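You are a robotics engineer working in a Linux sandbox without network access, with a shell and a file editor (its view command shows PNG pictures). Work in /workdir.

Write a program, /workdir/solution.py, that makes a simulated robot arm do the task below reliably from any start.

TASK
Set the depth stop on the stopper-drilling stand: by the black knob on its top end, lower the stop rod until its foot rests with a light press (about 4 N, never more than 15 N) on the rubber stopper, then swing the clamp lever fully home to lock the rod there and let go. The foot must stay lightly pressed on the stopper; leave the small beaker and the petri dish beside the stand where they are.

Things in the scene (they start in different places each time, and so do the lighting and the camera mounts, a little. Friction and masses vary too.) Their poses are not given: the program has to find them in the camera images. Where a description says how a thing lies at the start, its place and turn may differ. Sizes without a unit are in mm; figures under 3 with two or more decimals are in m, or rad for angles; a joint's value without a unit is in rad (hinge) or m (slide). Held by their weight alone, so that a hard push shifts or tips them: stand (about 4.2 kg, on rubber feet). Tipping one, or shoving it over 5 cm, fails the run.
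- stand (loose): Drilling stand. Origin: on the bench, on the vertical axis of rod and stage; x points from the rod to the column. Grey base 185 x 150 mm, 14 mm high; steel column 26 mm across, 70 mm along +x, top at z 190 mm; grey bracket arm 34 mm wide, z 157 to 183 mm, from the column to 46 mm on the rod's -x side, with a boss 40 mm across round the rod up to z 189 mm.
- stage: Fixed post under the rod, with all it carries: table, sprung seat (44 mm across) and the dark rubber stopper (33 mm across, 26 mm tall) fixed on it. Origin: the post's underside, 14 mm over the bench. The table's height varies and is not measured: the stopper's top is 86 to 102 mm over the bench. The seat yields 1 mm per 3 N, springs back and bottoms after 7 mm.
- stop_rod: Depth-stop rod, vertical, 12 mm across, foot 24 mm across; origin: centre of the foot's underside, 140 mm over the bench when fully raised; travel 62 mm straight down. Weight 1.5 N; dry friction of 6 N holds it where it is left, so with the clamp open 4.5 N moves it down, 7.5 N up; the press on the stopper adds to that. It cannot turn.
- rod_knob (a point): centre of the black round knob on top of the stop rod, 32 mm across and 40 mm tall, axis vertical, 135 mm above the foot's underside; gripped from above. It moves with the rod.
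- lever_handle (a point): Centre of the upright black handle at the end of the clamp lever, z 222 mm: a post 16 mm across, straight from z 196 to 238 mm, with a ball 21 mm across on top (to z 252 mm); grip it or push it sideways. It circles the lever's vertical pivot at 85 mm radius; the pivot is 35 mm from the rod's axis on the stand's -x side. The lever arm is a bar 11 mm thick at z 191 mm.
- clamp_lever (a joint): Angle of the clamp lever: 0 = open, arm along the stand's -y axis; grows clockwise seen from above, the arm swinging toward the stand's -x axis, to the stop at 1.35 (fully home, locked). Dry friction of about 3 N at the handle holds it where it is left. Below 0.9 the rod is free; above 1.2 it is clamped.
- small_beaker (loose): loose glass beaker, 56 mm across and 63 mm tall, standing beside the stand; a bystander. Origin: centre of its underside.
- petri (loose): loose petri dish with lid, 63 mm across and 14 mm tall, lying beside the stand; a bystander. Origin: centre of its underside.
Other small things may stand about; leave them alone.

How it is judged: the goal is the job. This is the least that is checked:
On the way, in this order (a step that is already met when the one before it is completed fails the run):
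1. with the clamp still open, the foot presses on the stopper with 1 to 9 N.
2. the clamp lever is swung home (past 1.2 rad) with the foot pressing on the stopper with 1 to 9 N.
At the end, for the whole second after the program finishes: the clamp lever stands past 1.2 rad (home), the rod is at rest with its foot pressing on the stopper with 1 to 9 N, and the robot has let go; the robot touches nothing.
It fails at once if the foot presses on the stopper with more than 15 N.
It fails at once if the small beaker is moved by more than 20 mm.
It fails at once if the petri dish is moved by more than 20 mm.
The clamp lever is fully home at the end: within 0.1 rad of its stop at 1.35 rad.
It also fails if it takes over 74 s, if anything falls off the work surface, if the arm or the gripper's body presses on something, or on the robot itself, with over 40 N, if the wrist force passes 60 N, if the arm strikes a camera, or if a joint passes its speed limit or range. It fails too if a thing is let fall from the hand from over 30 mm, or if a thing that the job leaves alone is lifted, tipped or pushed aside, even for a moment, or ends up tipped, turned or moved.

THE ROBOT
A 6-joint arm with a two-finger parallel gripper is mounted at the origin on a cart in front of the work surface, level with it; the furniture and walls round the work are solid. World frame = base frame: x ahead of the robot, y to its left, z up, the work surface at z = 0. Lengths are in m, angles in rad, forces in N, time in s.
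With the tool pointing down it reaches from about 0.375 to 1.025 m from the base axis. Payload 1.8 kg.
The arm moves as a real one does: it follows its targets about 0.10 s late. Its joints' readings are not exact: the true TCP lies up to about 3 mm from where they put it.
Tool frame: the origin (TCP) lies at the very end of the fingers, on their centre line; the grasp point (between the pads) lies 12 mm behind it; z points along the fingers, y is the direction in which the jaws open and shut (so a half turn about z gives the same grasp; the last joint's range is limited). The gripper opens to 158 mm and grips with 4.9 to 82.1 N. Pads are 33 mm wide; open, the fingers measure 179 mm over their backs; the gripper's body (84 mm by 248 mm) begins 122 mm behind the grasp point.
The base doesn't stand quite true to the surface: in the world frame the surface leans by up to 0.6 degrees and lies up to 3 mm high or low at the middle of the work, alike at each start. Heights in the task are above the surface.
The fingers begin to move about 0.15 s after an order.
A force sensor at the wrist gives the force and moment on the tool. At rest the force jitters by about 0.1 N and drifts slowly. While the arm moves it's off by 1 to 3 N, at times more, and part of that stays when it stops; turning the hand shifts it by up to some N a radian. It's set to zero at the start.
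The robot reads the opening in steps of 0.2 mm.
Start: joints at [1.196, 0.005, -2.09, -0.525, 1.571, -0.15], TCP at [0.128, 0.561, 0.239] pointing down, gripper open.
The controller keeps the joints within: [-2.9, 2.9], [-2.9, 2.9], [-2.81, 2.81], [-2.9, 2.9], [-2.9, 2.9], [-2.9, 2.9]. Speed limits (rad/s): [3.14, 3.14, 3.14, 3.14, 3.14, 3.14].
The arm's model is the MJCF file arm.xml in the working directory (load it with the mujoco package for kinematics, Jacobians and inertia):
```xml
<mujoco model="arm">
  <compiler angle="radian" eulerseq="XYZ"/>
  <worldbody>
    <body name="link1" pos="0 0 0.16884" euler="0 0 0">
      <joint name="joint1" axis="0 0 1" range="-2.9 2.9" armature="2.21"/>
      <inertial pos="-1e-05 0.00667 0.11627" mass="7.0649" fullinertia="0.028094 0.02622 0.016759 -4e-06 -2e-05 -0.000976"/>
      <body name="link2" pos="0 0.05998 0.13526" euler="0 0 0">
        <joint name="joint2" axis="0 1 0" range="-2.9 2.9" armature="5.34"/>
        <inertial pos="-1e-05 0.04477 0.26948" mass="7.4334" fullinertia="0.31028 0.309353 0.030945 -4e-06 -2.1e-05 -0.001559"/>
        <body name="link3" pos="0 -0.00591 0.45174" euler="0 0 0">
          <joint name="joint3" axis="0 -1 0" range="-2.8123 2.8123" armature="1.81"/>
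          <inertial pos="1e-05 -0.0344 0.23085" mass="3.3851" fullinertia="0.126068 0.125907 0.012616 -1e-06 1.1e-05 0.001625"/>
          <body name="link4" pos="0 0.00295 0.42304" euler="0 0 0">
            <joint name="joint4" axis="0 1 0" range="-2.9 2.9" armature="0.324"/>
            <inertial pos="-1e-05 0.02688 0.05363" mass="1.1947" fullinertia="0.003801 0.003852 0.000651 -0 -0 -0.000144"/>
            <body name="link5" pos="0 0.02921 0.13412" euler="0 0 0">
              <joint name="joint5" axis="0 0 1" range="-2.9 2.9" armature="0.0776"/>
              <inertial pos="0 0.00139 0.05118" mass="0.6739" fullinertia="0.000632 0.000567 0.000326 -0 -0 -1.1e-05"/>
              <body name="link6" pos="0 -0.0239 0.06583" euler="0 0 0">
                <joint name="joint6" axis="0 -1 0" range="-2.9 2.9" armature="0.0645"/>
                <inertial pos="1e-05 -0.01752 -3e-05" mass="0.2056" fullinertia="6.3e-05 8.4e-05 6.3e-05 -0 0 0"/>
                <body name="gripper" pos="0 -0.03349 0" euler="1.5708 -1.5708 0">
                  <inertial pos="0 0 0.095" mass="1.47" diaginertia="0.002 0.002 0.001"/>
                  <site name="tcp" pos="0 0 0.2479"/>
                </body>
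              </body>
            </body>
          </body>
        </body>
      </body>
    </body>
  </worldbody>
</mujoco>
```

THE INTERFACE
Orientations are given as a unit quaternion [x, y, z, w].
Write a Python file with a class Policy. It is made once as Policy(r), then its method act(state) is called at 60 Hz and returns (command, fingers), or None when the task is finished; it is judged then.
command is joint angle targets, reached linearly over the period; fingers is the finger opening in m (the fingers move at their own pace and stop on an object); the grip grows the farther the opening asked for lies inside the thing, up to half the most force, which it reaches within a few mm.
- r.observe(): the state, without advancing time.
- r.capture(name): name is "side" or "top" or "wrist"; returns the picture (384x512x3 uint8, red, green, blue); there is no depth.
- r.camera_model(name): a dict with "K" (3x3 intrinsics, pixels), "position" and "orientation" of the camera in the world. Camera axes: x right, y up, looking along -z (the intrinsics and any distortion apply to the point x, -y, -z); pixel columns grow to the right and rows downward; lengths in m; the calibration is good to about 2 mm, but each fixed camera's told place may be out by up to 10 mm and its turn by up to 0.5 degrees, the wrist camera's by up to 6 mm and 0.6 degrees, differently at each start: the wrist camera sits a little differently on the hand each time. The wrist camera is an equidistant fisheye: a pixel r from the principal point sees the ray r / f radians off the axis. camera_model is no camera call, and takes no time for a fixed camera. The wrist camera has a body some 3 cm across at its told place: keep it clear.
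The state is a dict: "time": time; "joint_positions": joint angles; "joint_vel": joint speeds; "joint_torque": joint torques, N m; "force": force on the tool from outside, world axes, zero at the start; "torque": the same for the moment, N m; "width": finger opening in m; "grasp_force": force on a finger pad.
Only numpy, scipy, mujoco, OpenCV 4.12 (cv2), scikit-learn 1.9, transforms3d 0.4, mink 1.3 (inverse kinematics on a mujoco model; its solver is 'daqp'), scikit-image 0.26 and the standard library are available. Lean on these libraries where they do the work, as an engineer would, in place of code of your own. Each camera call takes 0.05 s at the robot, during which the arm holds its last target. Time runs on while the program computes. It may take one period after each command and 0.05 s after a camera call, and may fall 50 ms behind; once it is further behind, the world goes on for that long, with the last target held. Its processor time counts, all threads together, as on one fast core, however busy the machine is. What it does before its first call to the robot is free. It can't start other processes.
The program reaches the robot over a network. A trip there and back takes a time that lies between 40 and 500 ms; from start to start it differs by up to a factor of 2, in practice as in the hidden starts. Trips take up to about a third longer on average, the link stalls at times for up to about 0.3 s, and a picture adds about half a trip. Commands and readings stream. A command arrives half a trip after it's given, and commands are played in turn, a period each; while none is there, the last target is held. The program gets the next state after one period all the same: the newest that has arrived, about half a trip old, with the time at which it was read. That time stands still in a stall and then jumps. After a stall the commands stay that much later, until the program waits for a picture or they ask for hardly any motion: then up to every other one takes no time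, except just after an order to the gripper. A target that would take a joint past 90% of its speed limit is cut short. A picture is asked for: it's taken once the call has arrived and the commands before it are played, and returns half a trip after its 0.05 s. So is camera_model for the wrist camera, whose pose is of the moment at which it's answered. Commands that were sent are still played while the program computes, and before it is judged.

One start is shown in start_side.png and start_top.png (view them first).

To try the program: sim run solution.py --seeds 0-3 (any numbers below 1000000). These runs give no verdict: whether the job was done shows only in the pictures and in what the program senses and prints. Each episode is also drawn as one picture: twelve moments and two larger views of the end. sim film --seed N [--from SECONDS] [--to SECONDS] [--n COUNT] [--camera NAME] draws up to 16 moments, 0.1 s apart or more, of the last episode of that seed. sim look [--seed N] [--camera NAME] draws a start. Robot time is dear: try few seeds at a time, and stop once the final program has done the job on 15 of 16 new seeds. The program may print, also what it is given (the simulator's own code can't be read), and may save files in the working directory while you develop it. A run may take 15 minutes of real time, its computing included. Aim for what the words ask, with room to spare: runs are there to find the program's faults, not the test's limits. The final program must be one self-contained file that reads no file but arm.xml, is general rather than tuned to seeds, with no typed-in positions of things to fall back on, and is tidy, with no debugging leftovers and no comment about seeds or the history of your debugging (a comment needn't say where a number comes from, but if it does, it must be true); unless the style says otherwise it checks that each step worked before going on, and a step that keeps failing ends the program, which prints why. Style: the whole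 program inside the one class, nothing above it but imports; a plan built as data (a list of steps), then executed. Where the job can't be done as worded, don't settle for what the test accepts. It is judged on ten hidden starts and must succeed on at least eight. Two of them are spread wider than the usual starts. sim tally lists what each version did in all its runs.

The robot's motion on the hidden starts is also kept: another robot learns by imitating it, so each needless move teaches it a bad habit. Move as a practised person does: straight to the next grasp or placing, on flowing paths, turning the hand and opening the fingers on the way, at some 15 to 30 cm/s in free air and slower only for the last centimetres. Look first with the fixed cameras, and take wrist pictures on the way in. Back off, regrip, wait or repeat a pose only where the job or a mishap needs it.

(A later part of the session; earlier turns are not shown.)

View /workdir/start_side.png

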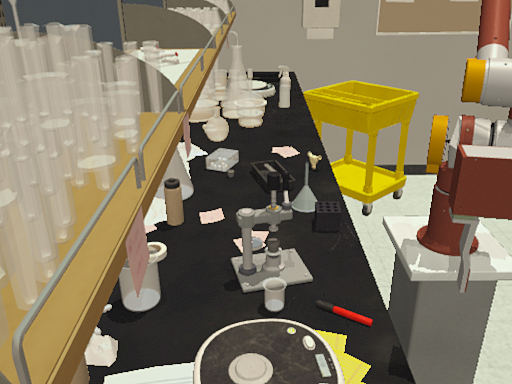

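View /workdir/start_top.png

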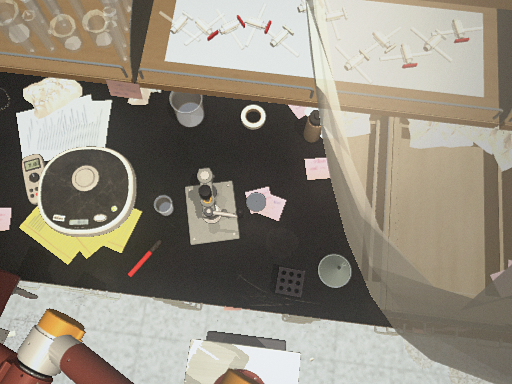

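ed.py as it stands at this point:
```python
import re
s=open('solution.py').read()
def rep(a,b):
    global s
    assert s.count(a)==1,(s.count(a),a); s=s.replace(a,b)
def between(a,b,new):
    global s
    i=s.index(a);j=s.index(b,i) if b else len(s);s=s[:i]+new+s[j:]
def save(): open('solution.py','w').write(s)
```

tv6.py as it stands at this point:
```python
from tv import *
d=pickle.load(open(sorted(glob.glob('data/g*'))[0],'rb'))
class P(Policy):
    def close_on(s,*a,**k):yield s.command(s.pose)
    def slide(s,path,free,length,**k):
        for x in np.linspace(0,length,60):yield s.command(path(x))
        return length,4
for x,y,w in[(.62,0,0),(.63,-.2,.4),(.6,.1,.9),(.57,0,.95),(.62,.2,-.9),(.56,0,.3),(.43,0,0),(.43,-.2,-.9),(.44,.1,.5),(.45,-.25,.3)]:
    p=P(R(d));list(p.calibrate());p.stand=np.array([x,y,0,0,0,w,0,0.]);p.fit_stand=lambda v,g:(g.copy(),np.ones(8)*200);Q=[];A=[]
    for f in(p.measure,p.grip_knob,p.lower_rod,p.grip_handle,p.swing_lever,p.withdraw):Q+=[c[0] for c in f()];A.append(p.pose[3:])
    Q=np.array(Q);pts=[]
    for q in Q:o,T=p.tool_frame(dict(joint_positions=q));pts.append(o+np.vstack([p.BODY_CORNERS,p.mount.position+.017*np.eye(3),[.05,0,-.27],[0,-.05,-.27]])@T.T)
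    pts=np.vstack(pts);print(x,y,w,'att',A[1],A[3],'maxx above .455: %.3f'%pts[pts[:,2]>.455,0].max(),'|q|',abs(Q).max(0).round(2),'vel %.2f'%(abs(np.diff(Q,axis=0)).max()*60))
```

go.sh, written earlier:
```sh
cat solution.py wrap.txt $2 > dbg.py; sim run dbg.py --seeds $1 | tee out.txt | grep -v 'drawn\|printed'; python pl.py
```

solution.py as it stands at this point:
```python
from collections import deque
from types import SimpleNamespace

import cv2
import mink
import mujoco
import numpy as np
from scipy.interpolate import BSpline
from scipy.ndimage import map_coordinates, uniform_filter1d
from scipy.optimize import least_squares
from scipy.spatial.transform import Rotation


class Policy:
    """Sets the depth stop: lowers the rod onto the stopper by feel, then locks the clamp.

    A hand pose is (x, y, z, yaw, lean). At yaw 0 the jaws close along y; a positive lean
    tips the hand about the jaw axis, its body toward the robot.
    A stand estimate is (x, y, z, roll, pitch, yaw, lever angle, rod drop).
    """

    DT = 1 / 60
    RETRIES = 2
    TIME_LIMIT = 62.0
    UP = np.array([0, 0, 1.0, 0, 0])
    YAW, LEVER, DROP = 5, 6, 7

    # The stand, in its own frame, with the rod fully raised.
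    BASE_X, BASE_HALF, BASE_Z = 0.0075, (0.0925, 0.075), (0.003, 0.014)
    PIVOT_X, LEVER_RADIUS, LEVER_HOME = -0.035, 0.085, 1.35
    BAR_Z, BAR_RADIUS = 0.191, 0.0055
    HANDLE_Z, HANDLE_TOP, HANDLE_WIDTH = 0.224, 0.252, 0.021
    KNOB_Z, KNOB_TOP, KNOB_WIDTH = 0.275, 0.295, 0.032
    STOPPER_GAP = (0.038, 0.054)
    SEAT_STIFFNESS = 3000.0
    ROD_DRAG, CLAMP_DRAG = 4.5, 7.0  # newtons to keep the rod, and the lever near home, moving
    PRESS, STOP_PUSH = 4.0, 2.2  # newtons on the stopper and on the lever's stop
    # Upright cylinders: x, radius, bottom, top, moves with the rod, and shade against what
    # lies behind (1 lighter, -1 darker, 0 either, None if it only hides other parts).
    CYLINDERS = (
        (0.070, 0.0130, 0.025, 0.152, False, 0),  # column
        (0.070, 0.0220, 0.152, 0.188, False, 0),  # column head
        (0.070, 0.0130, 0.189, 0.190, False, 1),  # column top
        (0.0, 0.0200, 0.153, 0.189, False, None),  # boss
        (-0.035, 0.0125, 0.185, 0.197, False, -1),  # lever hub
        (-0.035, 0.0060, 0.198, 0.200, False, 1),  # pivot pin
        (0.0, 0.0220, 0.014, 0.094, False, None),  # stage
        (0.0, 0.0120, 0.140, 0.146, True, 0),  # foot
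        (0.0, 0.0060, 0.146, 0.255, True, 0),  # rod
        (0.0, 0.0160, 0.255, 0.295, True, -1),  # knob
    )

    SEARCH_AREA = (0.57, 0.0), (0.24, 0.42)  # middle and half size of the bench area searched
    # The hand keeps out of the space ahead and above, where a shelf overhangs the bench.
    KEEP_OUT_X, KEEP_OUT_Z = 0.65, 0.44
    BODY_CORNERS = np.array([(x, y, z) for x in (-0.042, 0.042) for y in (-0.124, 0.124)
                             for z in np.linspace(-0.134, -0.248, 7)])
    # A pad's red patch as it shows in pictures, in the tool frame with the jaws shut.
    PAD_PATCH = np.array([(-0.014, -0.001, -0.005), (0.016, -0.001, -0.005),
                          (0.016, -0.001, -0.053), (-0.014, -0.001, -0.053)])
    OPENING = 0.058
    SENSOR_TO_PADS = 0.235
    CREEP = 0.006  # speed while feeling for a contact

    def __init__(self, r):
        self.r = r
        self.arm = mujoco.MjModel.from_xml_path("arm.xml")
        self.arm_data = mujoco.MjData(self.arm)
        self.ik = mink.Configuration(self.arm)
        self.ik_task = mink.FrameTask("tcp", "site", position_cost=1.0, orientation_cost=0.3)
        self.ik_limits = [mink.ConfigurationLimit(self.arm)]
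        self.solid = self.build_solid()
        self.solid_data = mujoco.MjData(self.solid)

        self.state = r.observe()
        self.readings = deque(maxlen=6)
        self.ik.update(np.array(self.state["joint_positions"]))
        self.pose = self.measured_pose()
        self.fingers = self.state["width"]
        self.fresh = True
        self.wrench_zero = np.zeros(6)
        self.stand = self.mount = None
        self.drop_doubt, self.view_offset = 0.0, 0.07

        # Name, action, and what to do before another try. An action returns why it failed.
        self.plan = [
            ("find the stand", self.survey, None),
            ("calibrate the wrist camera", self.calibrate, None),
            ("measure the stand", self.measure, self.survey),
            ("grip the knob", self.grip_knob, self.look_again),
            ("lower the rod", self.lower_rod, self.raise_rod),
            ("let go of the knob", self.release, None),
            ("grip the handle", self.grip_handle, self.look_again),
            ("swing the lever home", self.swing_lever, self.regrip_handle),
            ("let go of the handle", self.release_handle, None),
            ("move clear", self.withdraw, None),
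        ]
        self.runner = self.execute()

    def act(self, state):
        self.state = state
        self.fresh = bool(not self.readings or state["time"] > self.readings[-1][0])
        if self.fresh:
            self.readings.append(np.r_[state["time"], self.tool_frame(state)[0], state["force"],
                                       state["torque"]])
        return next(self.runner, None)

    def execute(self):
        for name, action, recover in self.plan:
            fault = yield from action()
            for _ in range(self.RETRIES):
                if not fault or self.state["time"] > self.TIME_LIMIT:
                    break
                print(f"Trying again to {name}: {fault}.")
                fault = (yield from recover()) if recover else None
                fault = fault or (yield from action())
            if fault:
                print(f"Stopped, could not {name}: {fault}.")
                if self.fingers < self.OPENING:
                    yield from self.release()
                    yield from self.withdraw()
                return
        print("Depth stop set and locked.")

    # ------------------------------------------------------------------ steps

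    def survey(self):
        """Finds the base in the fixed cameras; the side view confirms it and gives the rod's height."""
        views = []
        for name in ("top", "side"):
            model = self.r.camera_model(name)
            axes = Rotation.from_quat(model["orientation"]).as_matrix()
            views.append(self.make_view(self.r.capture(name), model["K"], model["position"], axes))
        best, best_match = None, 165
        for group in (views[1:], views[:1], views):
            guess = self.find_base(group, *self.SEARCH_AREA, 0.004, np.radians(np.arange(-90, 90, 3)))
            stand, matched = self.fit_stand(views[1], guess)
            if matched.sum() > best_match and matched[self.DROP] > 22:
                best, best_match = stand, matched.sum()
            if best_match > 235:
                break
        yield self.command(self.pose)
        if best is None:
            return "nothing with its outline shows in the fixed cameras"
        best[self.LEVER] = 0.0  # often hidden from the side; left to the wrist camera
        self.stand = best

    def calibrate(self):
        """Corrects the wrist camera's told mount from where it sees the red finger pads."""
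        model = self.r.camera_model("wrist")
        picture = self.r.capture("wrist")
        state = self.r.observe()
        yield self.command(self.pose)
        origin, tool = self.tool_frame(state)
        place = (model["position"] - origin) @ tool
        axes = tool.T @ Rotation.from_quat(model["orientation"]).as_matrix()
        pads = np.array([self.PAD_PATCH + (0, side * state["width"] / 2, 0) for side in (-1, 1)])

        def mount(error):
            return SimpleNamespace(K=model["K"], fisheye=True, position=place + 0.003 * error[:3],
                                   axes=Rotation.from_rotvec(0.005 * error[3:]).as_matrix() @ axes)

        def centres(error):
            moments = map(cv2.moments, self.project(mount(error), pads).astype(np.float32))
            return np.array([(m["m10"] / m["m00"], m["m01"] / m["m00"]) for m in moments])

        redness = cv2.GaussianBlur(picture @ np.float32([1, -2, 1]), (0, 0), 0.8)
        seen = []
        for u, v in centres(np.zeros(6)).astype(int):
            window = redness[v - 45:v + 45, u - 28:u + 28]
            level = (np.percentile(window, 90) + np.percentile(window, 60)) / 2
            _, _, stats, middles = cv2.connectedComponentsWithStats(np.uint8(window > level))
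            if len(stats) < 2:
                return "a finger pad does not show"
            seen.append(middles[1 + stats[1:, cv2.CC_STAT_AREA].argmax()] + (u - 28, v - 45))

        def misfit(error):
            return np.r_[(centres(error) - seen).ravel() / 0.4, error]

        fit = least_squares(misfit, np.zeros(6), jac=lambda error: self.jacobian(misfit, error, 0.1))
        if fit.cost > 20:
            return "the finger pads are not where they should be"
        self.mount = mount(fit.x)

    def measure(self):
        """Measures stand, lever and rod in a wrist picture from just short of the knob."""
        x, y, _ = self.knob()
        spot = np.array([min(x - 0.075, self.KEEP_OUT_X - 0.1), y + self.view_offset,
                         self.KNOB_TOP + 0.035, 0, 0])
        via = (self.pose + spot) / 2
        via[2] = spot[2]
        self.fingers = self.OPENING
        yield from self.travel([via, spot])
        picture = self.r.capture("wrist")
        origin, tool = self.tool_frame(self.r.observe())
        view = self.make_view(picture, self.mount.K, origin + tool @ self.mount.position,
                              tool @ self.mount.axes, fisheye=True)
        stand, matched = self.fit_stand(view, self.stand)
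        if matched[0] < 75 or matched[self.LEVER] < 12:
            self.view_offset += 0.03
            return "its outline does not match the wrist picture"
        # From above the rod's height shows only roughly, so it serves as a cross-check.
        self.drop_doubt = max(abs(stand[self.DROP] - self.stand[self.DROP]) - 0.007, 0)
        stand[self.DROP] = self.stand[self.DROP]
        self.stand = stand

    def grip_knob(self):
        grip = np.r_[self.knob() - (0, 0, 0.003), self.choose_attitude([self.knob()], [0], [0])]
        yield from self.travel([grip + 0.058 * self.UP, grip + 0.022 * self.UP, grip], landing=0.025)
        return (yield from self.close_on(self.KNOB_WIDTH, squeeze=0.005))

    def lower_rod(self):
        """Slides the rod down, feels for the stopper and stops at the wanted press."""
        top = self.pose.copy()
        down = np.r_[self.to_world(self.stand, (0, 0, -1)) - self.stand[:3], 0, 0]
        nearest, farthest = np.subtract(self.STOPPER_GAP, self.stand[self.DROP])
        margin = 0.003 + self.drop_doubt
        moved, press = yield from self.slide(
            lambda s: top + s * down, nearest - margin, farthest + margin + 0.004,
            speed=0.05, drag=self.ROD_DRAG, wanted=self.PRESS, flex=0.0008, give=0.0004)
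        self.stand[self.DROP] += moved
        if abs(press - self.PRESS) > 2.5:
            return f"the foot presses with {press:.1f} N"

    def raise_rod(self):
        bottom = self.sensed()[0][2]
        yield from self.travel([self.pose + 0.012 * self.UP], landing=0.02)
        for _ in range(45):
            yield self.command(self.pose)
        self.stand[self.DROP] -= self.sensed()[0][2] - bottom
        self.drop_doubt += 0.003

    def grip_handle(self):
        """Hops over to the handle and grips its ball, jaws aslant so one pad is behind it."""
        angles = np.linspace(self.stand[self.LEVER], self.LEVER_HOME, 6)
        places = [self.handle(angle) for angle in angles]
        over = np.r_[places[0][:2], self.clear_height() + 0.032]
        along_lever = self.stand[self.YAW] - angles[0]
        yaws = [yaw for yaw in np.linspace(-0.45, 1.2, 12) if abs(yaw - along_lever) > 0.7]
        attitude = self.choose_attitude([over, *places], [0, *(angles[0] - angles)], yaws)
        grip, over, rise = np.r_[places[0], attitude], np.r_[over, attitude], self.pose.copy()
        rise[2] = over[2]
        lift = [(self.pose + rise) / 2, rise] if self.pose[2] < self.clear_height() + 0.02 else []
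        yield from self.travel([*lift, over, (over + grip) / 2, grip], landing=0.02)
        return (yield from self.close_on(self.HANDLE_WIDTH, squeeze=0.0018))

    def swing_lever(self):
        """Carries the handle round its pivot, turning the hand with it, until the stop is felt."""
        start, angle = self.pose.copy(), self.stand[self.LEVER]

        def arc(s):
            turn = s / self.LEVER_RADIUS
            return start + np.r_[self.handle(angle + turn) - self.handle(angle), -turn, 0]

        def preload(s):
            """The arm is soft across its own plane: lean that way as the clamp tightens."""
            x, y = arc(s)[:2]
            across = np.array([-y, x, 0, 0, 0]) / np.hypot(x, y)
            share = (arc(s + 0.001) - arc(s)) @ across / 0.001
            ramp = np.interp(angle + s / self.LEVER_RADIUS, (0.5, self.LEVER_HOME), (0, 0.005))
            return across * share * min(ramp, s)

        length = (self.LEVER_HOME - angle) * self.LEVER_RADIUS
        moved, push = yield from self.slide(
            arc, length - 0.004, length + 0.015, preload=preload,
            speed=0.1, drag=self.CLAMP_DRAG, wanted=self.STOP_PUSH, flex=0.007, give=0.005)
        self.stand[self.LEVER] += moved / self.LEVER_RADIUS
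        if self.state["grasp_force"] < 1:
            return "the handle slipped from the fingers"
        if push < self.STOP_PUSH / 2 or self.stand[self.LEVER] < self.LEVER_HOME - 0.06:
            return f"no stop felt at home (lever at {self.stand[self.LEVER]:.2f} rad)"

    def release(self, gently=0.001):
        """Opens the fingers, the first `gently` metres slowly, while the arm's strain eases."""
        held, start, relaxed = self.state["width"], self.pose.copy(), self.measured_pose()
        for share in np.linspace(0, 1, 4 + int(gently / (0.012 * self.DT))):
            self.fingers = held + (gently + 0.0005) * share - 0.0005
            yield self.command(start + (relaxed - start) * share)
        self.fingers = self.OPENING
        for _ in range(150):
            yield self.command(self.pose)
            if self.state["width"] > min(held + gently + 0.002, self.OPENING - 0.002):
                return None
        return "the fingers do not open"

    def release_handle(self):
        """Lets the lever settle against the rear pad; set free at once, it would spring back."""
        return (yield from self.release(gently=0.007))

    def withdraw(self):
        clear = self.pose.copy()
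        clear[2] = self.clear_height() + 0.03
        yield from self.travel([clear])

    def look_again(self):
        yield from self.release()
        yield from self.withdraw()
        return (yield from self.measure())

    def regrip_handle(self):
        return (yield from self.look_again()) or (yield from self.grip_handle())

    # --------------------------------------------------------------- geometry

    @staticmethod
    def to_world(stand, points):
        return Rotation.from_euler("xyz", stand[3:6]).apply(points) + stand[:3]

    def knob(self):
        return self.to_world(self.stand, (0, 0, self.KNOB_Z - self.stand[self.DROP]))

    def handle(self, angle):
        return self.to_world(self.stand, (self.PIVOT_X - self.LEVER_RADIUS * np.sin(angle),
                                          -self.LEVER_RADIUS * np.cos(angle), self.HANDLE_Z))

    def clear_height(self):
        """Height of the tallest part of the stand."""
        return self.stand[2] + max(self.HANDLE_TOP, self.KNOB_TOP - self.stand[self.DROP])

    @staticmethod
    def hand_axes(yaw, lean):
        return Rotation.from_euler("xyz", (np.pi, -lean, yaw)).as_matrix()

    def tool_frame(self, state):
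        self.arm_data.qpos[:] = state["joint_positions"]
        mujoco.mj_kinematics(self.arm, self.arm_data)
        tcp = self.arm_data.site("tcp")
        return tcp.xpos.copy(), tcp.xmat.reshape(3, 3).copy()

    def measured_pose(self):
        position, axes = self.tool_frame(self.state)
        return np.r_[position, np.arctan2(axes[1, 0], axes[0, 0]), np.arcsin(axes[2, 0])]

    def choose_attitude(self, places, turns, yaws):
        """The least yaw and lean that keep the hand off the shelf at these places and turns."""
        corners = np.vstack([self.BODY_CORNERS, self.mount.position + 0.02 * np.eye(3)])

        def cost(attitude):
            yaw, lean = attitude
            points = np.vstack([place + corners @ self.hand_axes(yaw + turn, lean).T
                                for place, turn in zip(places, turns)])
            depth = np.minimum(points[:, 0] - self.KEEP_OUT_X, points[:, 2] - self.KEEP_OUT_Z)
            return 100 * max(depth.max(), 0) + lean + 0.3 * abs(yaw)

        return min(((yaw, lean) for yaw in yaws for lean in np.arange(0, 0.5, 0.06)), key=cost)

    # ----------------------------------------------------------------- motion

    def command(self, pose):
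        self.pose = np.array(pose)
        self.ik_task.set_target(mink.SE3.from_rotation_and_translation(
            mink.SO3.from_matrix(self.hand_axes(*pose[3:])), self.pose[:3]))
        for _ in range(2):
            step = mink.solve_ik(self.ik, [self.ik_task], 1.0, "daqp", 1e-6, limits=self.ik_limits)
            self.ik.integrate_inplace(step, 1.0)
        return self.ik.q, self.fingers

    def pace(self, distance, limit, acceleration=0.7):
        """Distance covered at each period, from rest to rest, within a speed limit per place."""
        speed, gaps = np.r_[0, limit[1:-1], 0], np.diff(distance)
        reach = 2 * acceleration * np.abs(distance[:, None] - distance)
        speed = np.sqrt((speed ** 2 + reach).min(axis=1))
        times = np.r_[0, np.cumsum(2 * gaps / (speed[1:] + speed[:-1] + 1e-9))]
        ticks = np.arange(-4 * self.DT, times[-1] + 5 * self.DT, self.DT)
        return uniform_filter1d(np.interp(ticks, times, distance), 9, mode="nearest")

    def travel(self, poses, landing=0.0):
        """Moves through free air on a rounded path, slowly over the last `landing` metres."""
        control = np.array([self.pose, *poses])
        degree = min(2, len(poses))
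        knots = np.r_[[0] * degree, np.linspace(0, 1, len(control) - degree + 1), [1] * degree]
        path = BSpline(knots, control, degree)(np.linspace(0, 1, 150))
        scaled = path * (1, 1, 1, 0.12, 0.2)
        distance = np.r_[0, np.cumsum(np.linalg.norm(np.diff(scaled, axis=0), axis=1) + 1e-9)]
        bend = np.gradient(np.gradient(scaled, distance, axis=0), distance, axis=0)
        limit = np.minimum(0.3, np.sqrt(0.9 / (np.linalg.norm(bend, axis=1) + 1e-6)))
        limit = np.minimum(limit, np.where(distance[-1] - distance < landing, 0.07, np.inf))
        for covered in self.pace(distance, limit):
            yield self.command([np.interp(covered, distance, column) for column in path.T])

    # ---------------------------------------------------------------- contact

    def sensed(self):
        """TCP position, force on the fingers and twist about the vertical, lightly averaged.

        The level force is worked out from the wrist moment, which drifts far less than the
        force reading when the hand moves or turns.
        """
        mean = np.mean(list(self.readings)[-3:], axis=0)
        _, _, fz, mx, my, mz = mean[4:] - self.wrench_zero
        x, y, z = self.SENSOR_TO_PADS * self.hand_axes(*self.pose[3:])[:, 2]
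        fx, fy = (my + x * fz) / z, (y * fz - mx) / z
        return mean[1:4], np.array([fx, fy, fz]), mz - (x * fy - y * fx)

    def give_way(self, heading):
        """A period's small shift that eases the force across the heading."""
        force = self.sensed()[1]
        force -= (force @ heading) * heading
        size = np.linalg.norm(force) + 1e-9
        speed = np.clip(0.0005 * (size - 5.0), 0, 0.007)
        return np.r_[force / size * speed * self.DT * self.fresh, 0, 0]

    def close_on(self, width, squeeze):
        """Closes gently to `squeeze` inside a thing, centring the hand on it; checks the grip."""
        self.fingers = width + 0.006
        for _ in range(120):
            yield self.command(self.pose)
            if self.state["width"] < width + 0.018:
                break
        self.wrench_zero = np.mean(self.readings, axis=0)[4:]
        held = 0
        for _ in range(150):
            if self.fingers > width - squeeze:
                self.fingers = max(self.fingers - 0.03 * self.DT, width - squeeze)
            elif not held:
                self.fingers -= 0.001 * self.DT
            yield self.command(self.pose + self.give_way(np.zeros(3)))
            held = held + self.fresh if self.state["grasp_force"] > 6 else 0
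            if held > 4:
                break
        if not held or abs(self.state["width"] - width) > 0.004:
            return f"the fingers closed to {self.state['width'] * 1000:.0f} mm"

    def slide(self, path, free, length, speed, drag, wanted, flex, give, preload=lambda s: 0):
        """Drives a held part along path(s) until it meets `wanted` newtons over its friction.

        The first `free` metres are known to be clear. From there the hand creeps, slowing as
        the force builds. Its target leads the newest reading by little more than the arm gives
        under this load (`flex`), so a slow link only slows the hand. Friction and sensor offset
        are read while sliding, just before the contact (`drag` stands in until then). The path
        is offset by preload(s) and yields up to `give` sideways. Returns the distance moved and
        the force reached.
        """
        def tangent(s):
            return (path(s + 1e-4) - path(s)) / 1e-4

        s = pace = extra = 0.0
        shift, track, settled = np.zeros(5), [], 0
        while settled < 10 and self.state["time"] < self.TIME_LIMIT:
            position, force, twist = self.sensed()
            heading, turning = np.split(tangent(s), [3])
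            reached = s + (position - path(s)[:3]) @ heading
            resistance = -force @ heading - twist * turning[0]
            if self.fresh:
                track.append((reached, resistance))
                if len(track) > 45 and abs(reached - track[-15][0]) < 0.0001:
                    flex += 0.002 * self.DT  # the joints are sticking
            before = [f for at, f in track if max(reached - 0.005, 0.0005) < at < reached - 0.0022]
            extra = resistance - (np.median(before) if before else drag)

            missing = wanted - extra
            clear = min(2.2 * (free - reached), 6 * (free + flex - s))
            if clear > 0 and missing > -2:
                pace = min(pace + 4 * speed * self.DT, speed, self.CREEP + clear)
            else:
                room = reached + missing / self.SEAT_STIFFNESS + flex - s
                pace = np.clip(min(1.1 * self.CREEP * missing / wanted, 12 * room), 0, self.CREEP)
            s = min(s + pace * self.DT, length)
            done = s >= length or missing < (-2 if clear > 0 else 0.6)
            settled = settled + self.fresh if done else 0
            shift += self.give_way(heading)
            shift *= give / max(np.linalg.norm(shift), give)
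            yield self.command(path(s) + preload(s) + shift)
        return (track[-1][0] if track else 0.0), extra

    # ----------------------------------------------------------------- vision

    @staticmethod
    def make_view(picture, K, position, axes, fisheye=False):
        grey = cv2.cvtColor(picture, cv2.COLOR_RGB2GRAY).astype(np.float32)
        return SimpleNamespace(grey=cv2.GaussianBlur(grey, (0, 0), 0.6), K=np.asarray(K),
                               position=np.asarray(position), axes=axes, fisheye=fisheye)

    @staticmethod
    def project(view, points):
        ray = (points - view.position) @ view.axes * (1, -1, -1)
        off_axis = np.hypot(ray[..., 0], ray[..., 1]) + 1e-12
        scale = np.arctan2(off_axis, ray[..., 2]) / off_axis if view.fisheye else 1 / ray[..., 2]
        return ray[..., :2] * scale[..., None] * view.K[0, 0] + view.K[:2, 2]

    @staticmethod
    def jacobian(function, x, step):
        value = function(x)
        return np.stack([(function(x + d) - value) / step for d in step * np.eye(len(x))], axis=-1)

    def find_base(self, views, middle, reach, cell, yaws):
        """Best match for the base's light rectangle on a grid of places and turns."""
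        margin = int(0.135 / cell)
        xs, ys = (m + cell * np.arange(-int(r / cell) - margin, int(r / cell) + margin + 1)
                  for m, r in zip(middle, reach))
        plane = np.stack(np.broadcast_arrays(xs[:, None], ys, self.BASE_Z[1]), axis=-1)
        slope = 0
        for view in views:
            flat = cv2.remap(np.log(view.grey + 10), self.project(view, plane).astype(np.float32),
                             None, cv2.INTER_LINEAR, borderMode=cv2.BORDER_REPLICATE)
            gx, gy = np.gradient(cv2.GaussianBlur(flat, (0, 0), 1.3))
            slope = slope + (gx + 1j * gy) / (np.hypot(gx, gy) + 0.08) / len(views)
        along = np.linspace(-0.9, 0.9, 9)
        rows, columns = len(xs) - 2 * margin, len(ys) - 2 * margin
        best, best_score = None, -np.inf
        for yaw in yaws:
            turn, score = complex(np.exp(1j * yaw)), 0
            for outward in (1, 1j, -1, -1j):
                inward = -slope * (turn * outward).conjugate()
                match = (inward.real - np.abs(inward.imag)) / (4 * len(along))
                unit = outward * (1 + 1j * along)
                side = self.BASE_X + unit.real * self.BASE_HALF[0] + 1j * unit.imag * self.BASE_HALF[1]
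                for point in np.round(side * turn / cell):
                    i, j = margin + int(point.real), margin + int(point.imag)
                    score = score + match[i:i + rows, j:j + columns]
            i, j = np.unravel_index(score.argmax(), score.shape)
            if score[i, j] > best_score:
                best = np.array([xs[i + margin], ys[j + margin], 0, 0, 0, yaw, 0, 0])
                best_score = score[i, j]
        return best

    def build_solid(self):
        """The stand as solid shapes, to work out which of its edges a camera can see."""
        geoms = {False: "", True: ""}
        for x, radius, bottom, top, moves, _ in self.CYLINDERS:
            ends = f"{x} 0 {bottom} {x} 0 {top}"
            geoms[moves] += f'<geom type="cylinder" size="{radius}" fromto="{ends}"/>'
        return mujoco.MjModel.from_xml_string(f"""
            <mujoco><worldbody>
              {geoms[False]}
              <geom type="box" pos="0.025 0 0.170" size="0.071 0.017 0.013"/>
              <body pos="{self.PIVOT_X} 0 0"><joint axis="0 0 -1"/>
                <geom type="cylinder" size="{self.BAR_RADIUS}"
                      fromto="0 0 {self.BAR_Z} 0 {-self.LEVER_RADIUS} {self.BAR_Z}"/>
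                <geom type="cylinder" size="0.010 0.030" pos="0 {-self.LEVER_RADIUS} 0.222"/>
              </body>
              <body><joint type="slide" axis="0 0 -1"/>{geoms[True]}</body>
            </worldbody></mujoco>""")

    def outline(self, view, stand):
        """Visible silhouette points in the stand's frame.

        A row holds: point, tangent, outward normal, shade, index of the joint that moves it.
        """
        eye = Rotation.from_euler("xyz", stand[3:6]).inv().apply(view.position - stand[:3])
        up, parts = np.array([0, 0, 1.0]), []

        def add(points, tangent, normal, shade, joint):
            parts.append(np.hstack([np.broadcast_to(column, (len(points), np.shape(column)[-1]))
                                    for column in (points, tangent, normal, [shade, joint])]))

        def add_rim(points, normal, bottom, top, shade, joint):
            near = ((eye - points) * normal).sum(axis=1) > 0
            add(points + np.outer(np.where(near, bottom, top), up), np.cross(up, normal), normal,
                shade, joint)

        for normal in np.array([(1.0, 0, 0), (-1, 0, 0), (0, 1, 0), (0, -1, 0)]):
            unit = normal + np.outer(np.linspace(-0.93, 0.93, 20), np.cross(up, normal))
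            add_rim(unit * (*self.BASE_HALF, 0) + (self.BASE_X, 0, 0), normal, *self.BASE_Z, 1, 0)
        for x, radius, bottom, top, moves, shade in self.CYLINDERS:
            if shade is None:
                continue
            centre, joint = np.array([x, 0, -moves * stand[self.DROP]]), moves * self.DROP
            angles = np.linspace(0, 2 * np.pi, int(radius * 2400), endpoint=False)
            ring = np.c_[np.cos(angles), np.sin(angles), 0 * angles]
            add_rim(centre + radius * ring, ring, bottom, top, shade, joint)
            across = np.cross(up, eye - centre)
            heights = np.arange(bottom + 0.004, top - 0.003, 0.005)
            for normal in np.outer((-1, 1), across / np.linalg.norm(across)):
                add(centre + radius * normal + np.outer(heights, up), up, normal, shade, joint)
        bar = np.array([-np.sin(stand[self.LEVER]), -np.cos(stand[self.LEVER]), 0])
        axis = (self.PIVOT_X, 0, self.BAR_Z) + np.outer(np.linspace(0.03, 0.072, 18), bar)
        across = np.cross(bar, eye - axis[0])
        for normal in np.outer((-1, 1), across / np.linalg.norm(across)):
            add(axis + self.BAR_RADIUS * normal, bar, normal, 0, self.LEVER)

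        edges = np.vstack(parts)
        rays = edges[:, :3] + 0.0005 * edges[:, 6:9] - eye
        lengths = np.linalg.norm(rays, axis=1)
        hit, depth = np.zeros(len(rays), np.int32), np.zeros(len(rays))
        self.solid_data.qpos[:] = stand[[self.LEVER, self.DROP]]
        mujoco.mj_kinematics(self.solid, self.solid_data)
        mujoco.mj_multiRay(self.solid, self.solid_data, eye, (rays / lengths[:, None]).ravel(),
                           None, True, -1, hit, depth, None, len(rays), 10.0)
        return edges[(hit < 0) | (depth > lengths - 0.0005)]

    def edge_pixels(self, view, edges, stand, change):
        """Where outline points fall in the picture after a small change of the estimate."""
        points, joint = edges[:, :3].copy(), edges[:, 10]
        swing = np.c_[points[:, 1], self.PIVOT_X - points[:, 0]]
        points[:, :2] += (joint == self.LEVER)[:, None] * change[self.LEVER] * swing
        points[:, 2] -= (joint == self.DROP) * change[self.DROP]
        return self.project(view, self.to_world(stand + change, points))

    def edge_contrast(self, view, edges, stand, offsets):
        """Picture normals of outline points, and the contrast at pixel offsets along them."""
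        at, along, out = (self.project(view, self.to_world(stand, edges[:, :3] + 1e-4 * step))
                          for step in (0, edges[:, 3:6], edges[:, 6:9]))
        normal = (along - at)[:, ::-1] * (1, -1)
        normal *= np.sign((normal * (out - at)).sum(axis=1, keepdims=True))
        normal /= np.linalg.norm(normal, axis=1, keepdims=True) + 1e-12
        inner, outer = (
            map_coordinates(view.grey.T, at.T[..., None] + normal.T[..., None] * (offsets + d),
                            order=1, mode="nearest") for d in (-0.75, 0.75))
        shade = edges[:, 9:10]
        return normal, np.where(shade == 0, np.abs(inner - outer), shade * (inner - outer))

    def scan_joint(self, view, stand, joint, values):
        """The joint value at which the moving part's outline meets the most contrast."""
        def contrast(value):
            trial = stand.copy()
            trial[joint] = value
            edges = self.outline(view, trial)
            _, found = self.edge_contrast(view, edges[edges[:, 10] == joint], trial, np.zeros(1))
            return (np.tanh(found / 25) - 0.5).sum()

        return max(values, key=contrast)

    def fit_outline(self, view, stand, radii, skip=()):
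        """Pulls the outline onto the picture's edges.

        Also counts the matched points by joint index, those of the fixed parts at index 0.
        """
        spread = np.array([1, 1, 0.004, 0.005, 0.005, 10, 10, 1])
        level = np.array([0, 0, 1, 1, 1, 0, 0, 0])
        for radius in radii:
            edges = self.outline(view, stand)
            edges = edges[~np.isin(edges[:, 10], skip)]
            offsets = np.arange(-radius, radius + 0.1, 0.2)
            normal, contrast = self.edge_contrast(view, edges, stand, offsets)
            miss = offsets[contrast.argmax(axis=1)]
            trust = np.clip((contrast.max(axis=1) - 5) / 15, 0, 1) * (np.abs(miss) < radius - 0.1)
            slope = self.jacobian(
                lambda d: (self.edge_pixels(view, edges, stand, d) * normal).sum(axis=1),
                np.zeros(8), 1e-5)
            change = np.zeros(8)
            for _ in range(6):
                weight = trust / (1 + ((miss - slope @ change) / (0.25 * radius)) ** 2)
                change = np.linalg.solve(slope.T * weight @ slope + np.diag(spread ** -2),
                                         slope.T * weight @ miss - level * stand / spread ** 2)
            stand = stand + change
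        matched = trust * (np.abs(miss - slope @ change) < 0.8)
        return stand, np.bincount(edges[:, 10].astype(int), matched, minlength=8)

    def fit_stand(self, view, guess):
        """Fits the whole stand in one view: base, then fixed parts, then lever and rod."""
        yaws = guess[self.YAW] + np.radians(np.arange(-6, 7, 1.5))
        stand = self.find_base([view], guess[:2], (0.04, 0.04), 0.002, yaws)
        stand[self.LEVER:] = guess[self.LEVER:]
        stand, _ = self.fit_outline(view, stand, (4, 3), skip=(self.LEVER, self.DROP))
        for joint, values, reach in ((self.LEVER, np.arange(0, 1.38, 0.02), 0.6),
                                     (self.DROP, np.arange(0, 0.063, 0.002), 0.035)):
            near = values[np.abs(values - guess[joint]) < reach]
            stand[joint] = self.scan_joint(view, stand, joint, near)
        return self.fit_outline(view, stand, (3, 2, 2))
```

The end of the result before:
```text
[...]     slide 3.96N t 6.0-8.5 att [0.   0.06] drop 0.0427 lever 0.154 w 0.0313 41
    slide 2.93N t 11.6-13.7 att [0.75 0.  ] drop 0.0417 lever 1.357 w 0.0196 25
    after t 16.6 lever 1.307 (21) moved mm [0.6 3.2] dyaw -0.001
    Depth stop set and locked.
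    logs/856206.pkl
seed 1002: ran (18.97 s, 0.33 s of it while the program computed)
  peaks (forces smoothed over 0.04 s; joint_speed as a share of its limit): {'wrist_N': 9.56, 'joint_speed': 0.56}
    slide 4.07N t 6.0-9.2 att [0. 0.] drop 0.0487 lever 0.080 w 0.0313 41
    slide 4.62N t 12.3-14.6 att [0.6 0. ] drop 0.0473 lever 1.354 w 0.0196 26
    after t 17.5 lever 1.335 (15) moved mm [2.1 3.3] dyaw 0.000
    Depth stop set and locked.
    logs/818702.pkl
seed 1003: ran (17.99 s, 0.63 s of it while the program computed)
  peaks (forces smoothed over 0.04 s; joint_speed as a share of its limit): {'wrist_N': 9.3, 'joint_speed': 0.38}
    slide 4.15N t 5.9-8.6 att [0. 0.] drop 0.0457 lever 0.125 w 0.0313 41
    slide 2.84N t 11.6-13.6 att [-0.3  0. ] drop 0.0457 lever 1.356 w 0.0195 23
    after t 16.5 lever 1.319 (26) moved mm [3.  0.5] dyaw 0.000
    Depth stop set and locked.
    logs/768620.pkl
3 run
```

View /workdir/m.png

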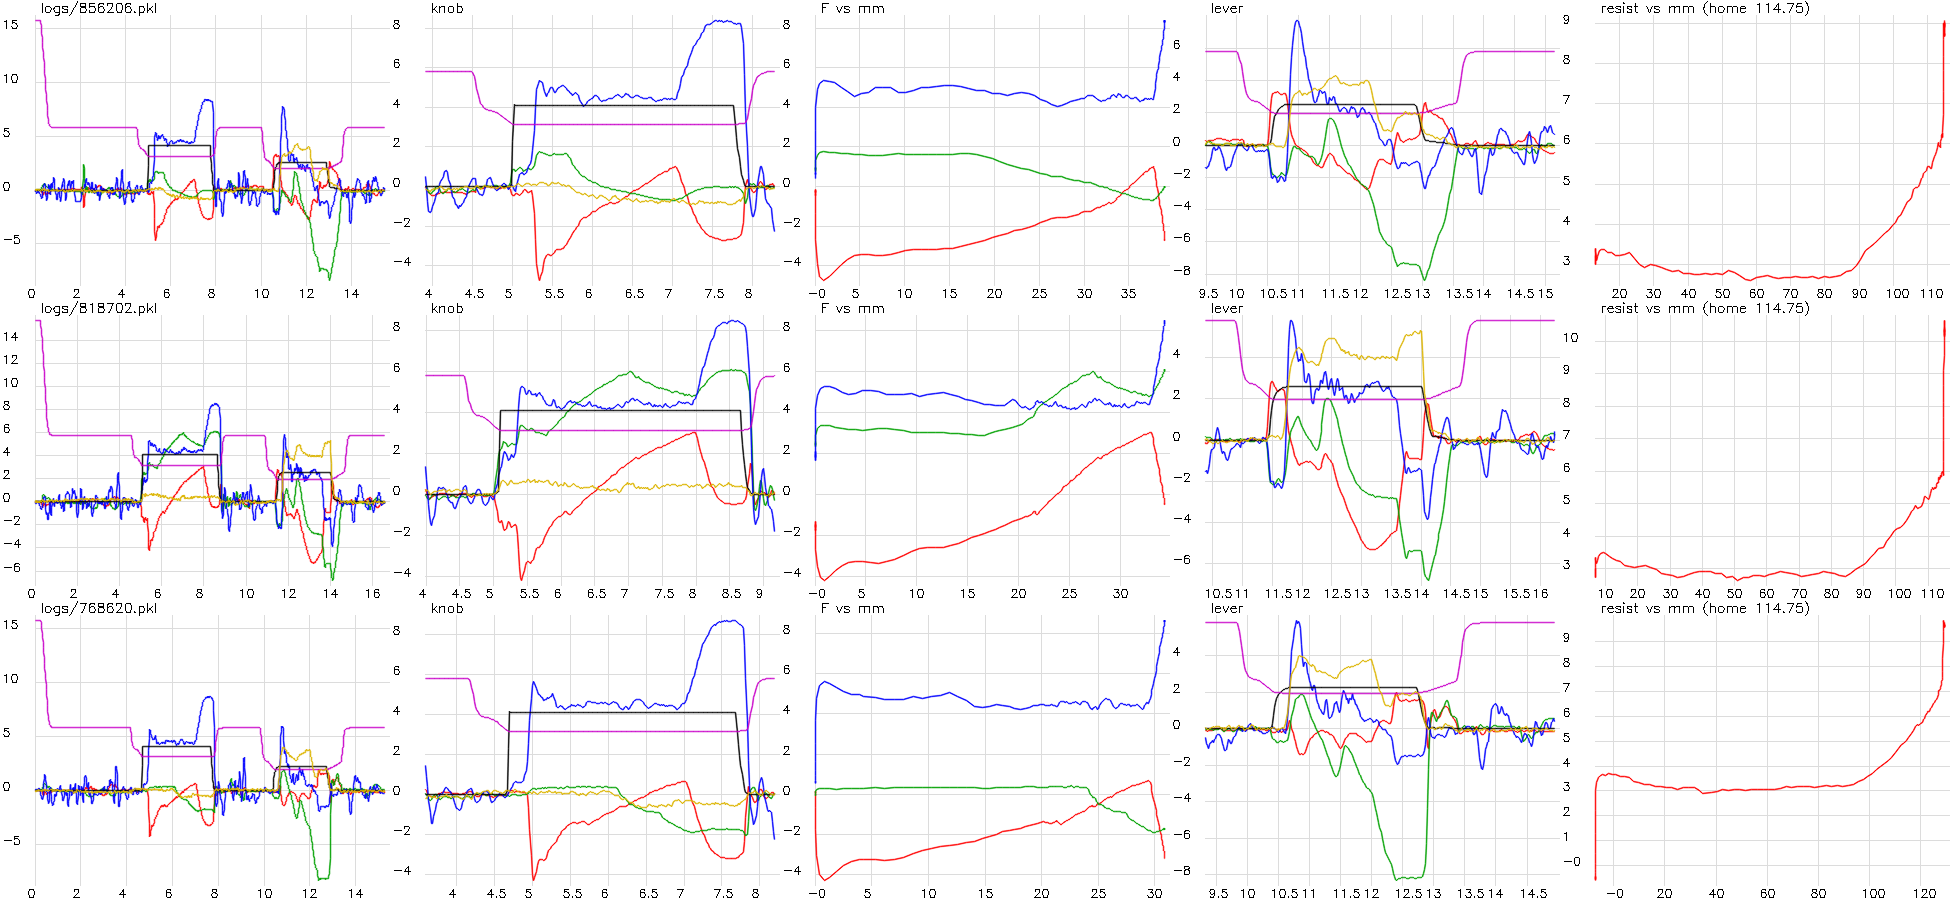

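```bash
cd /workdir; cat > e14.py <<'E'
from ed import *
rep('''        along_lever = self.stand[self.YAW] - angles[0]
        yaws = [yaw for yaw in np.linspace(-0.45, 1.2, 12) if abs(yaw - along_lever) > 0.7]
        attitude = self.choose_attitude([over, *places], [0, *(angles[0] - angles)], yaws)
''','''        along_lever = self.stand[self.YAW] - angles[0]
        yaw_costs = {yaw: 0.15 * abs(yaw - 0.2) + 0.5 * max(0.7 - abs(yaw - along_lever), 0)
                     for yaw in np.linspace(-0.45, 1.2, 12)}
        attitude = self.choose_attitude([over, *places], np.r_[0, angles[0] - angles], yaw_costs)
''')
rep("        grip = np.r_[self.knob() - (0, 0, 0.003), self.choose_attitude([self.knob()], [0], [0])]\n","        attitude = self.choose_attitude([self.knob()], np.zeros(1), {0.0: 0.0})\n        grip = np.r_[self.knob() - (0, 0, 0.003), attitude]\n")
between("    def choose_attitude","    # ----------------------------------------------------------------- motion",'''    def choose_attitude(self, places, turns, yaw_costs):
        """The cheapest yaw and lean that keep the hand off the shelf at these places and turns."""
        corners = np.vstack([self.BODY_CORNERS, self.mount.position + 0.02 * np.eye(3)])
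        turned = Rotation.from_rotvec(np.outer(turns, (0, 0, 1))).as_matrix()

        def cost(attitude):
            yaw, lean = attitude
            points = np.array(places)[..., None] + turned @ self.hand_axes(yaw, lean) @ corners.T
            depth = np.minimum(points[:, 0] - self.KEEP_OUT_X, points[:, 2] - self.KEEP_OUT_Z)
            return 100 * max(depth.max(), 0) + lean + yaw_costs[yaw]

        return min(((yaw, lean) for yaw in yaw_costs for lean in np.arange(0, 0.5, 0.06)), key=cost)

''')
between("        for share in np.linspace","        self.fingers = self.OPENING\n        for _ in range(150)",'''        for tick, opened in enumerate(np.arange(-0.0005, gently, 0.015 * self.DT), start=1):
            self.fingers = held + opened
            yield self.command(start + (relaxed - start) * min(tick / 10, 1))
''')
rep("gently=0.001)","gently=0.002)");rep("gently=0.007)","gently=0.011)")
save()
E
python e14.py; python tv6.py; python - <<'E'
import pickle,numpy as np
np.set_printoptions(precision=3,suppress=True)
L=pickle.load(open('logs/856206.pkl','rb'))['log'];print(L[120:156:3][:,[0,1,2,3,24,25]])
E
sh go.sh 1001,2000-2003 after.txt | grep -v fit
```

```text
0.62 0 0 att [0.  0.3] [-0.3   0.12] maxx above .455: 0.645 |q| [1.2  0.35 2.3  1.12 1.62 1.72] vel 1.82
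0.63 -0.2 0.4 att [0.   0.36] [-0.15  0.36] maxx above .455: 0.658 |q| [1.2  0.51 2.29 1.18 1.75 1.24] vel 1.90
0.6 0.1 0.9 att [0.   0.24] [0.15 0.42] maxx above .455: 0.644 |q| [1.2  0.28 2.39 1.32 1.7  1.44] vel 1.93
0.57 0 0.95 att [0.   0.12] [0.15 0.3 ] maxx above .455: 0.647 |q| [1.2  0.42 2.37 1.09 1.71 1.16] vel 1.82
0.62 0.2 -0.9 att [0.  0.3] [0.6 0. ] maxx above .455: 0.667 |q| [1.2  0.17 2.21 1.1  1.6  1.28] vel 1.79
0.56 0 0.3 att [0.   0.06] [-0.45  0.  ] maxx above .455: 0.644 |q| [1.2  0.43 2.37 0.7  1.58 1.7 ] vel 1.79
0.43 0 0 att [0. 0.] [0.75 0.  ] maxx above .455: 0.526 |q| [1.2  0.8  2.58 0.54 1.57 1.18] vel 2.18
0.43 -0.2 -0.9 att [0. 0.] [0.15 0.  ] maxx above .455: 0.526 |q| [1.2  0.85 2.52 0.58 1.57 0.95] vel 1.93
0.44 0.1 0.5 att [0. 0.] [-0.3  0. ] maxx above .455: 0.537 |q| [1.2  0.7  2.54 0.56 1.57 1.69] vel 1.86
0.45 -0.25 0.3 att [0. 0.] [-0.45  0.  ] maxx above .455: 0.546 |q| [1.2  0.84 2.38 0.6  1.57 1.07] vel 1.64
[[ 2.283  0.339  0.245  0.312  0.027 -0.161]
 [ 2.542  0.36   0.215  0.317  0.153 -0.286]
 [ 2.592  0.36   0.215  0.318  0.175 -0.203]
 [ 2.642  0.361  0.215  0.319 -1.287  1.959]
 [ 2.692  0.368  0.205  0.32  -0.835  1.079]
 [ 2.742  0.376  0.194  0.322  0.229 -0.264]
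 [ 2.792  0.383  0.183  0.323 -0.157  0.369]
 [ 2.842  0.392  0.171  0.324  0.108 -0.183]
 [ 2.892  0.4    0.159  0.325  0.18  -0.19 ]
 [ 2.942  0.407  0.147  0.326  0.069 -0.059]
 [ 2.992  0.415  0.135  0.326  0.192 -0.168]
 [ 3.042  0.422  0.123  0.327  0.108 -0.166]]
seed 1001: ran (18.17 s, 0.34 s of it while the program computed)
  peaks (forces smoothed over 0.04 s; joint_speed as a share of its limit): {'wrist_N': 8.82, 'joint_speed': 0.6}
    slide 3.96N t 6.0-8.5 att [0.   0.06] drop 0.0427 lever 0.154 w 0.0313 41
    slide 3.05N t 11.6-13.7 att [0.75 0.  ] drop 0.0416 lever 1.358 w 0.0196 25
    after t 16.7 lever 1.310 (21) moved mm [0.7 3.1] dyaw -0.001
    Depth stop set and locked.
    logs/856206.pkl
seed 2000: ran (20.05 s, 0.35 s of it while the program computed)
  peaks (forces smoothed over 0.04 s; joint_speed as a share of its limit): {'wrist_N': 11.57, 'joint_speed': 0.52}
    slide 4.17N t 6.0-9.8 att [0.   0.18] drop 0.0515 lever 0.010 w 0.0313 41
    slide 3.50N t 13.0-15.5 att [0.6 0. ] drop 0.0501 lever 1.349 w 0.0195 21
    after t 18.6 lever 1.329 (22) moved mm [0.9 1.5] dyaw -0.007
    Depth stop set and locked.
    logs/777063.pkl
seed 2001: ran (20.52 s, 0.33 s of it while the program computed)
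  peaks (forces smoothed over 0.04 s; joint_speed as a share of its limit): {'wrist_N': 9.98, 'joint_speed': 0.41}
    slide 4.41N t 6.1-10.3 att [0. 0.] drop 0.0537 lever 0.055 w 0.0313 41
    slide 4.61N t 13.9-15.9 att [-0.45  0.  ] drop 0.0531 lever 1.366 w 0.0195 28
    after t 19.1 lever 1.308 (17) moved mm [3.5 1.6] dyaw -0.009
    Depth stop set and locked.
    logs/815875.pkl
seed 2002: ran (19.78 s, 0.36 s of it while the program computed)
  peaks (forces smoothed over 0.04 s; joint_speed as a share of its limit): {'wrist_N': 11.38, 'joint_speed': 0.47}
    slide 3.52N t 5.5-10.3 att [0. 0.] drop 0.0547 lever 0.248 w 0.0313 41
    slide 1.66N t 13.4-15.3 att [0.3 0. ] drop 0.0523 lever 1.337 w 0.0195 24
    after t 18.3 lever 1.329 (16) moved mm [3.6 1.2] dyaw -0.003
    Depth stop set and locked.
    logs/763068.pkl
seed 2003: ran (19.22 s, 0.33 s of it while the program computed)
  peaks (forces smoothed over 0.04 s; joint_speed as a share of its limit): {'wrist_N': 10.38, 'joint_speed': 0.69}
    slide 4.20N t 5.7-9.4 att [0. 0.] drop 0.0495 lever 0.158 w 0.0313 41
    slide 3.63N t 12.8-14.7 att [0.9 0. ] drop 0.0491 lever 1.341 w 0.0193 16
    after t 17.8 lever 1.349 (17) moved mm [0.3 2.3] dyaw 0.000
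    Depth stop set and locked.
    logs/799713.pkl
5 run
```

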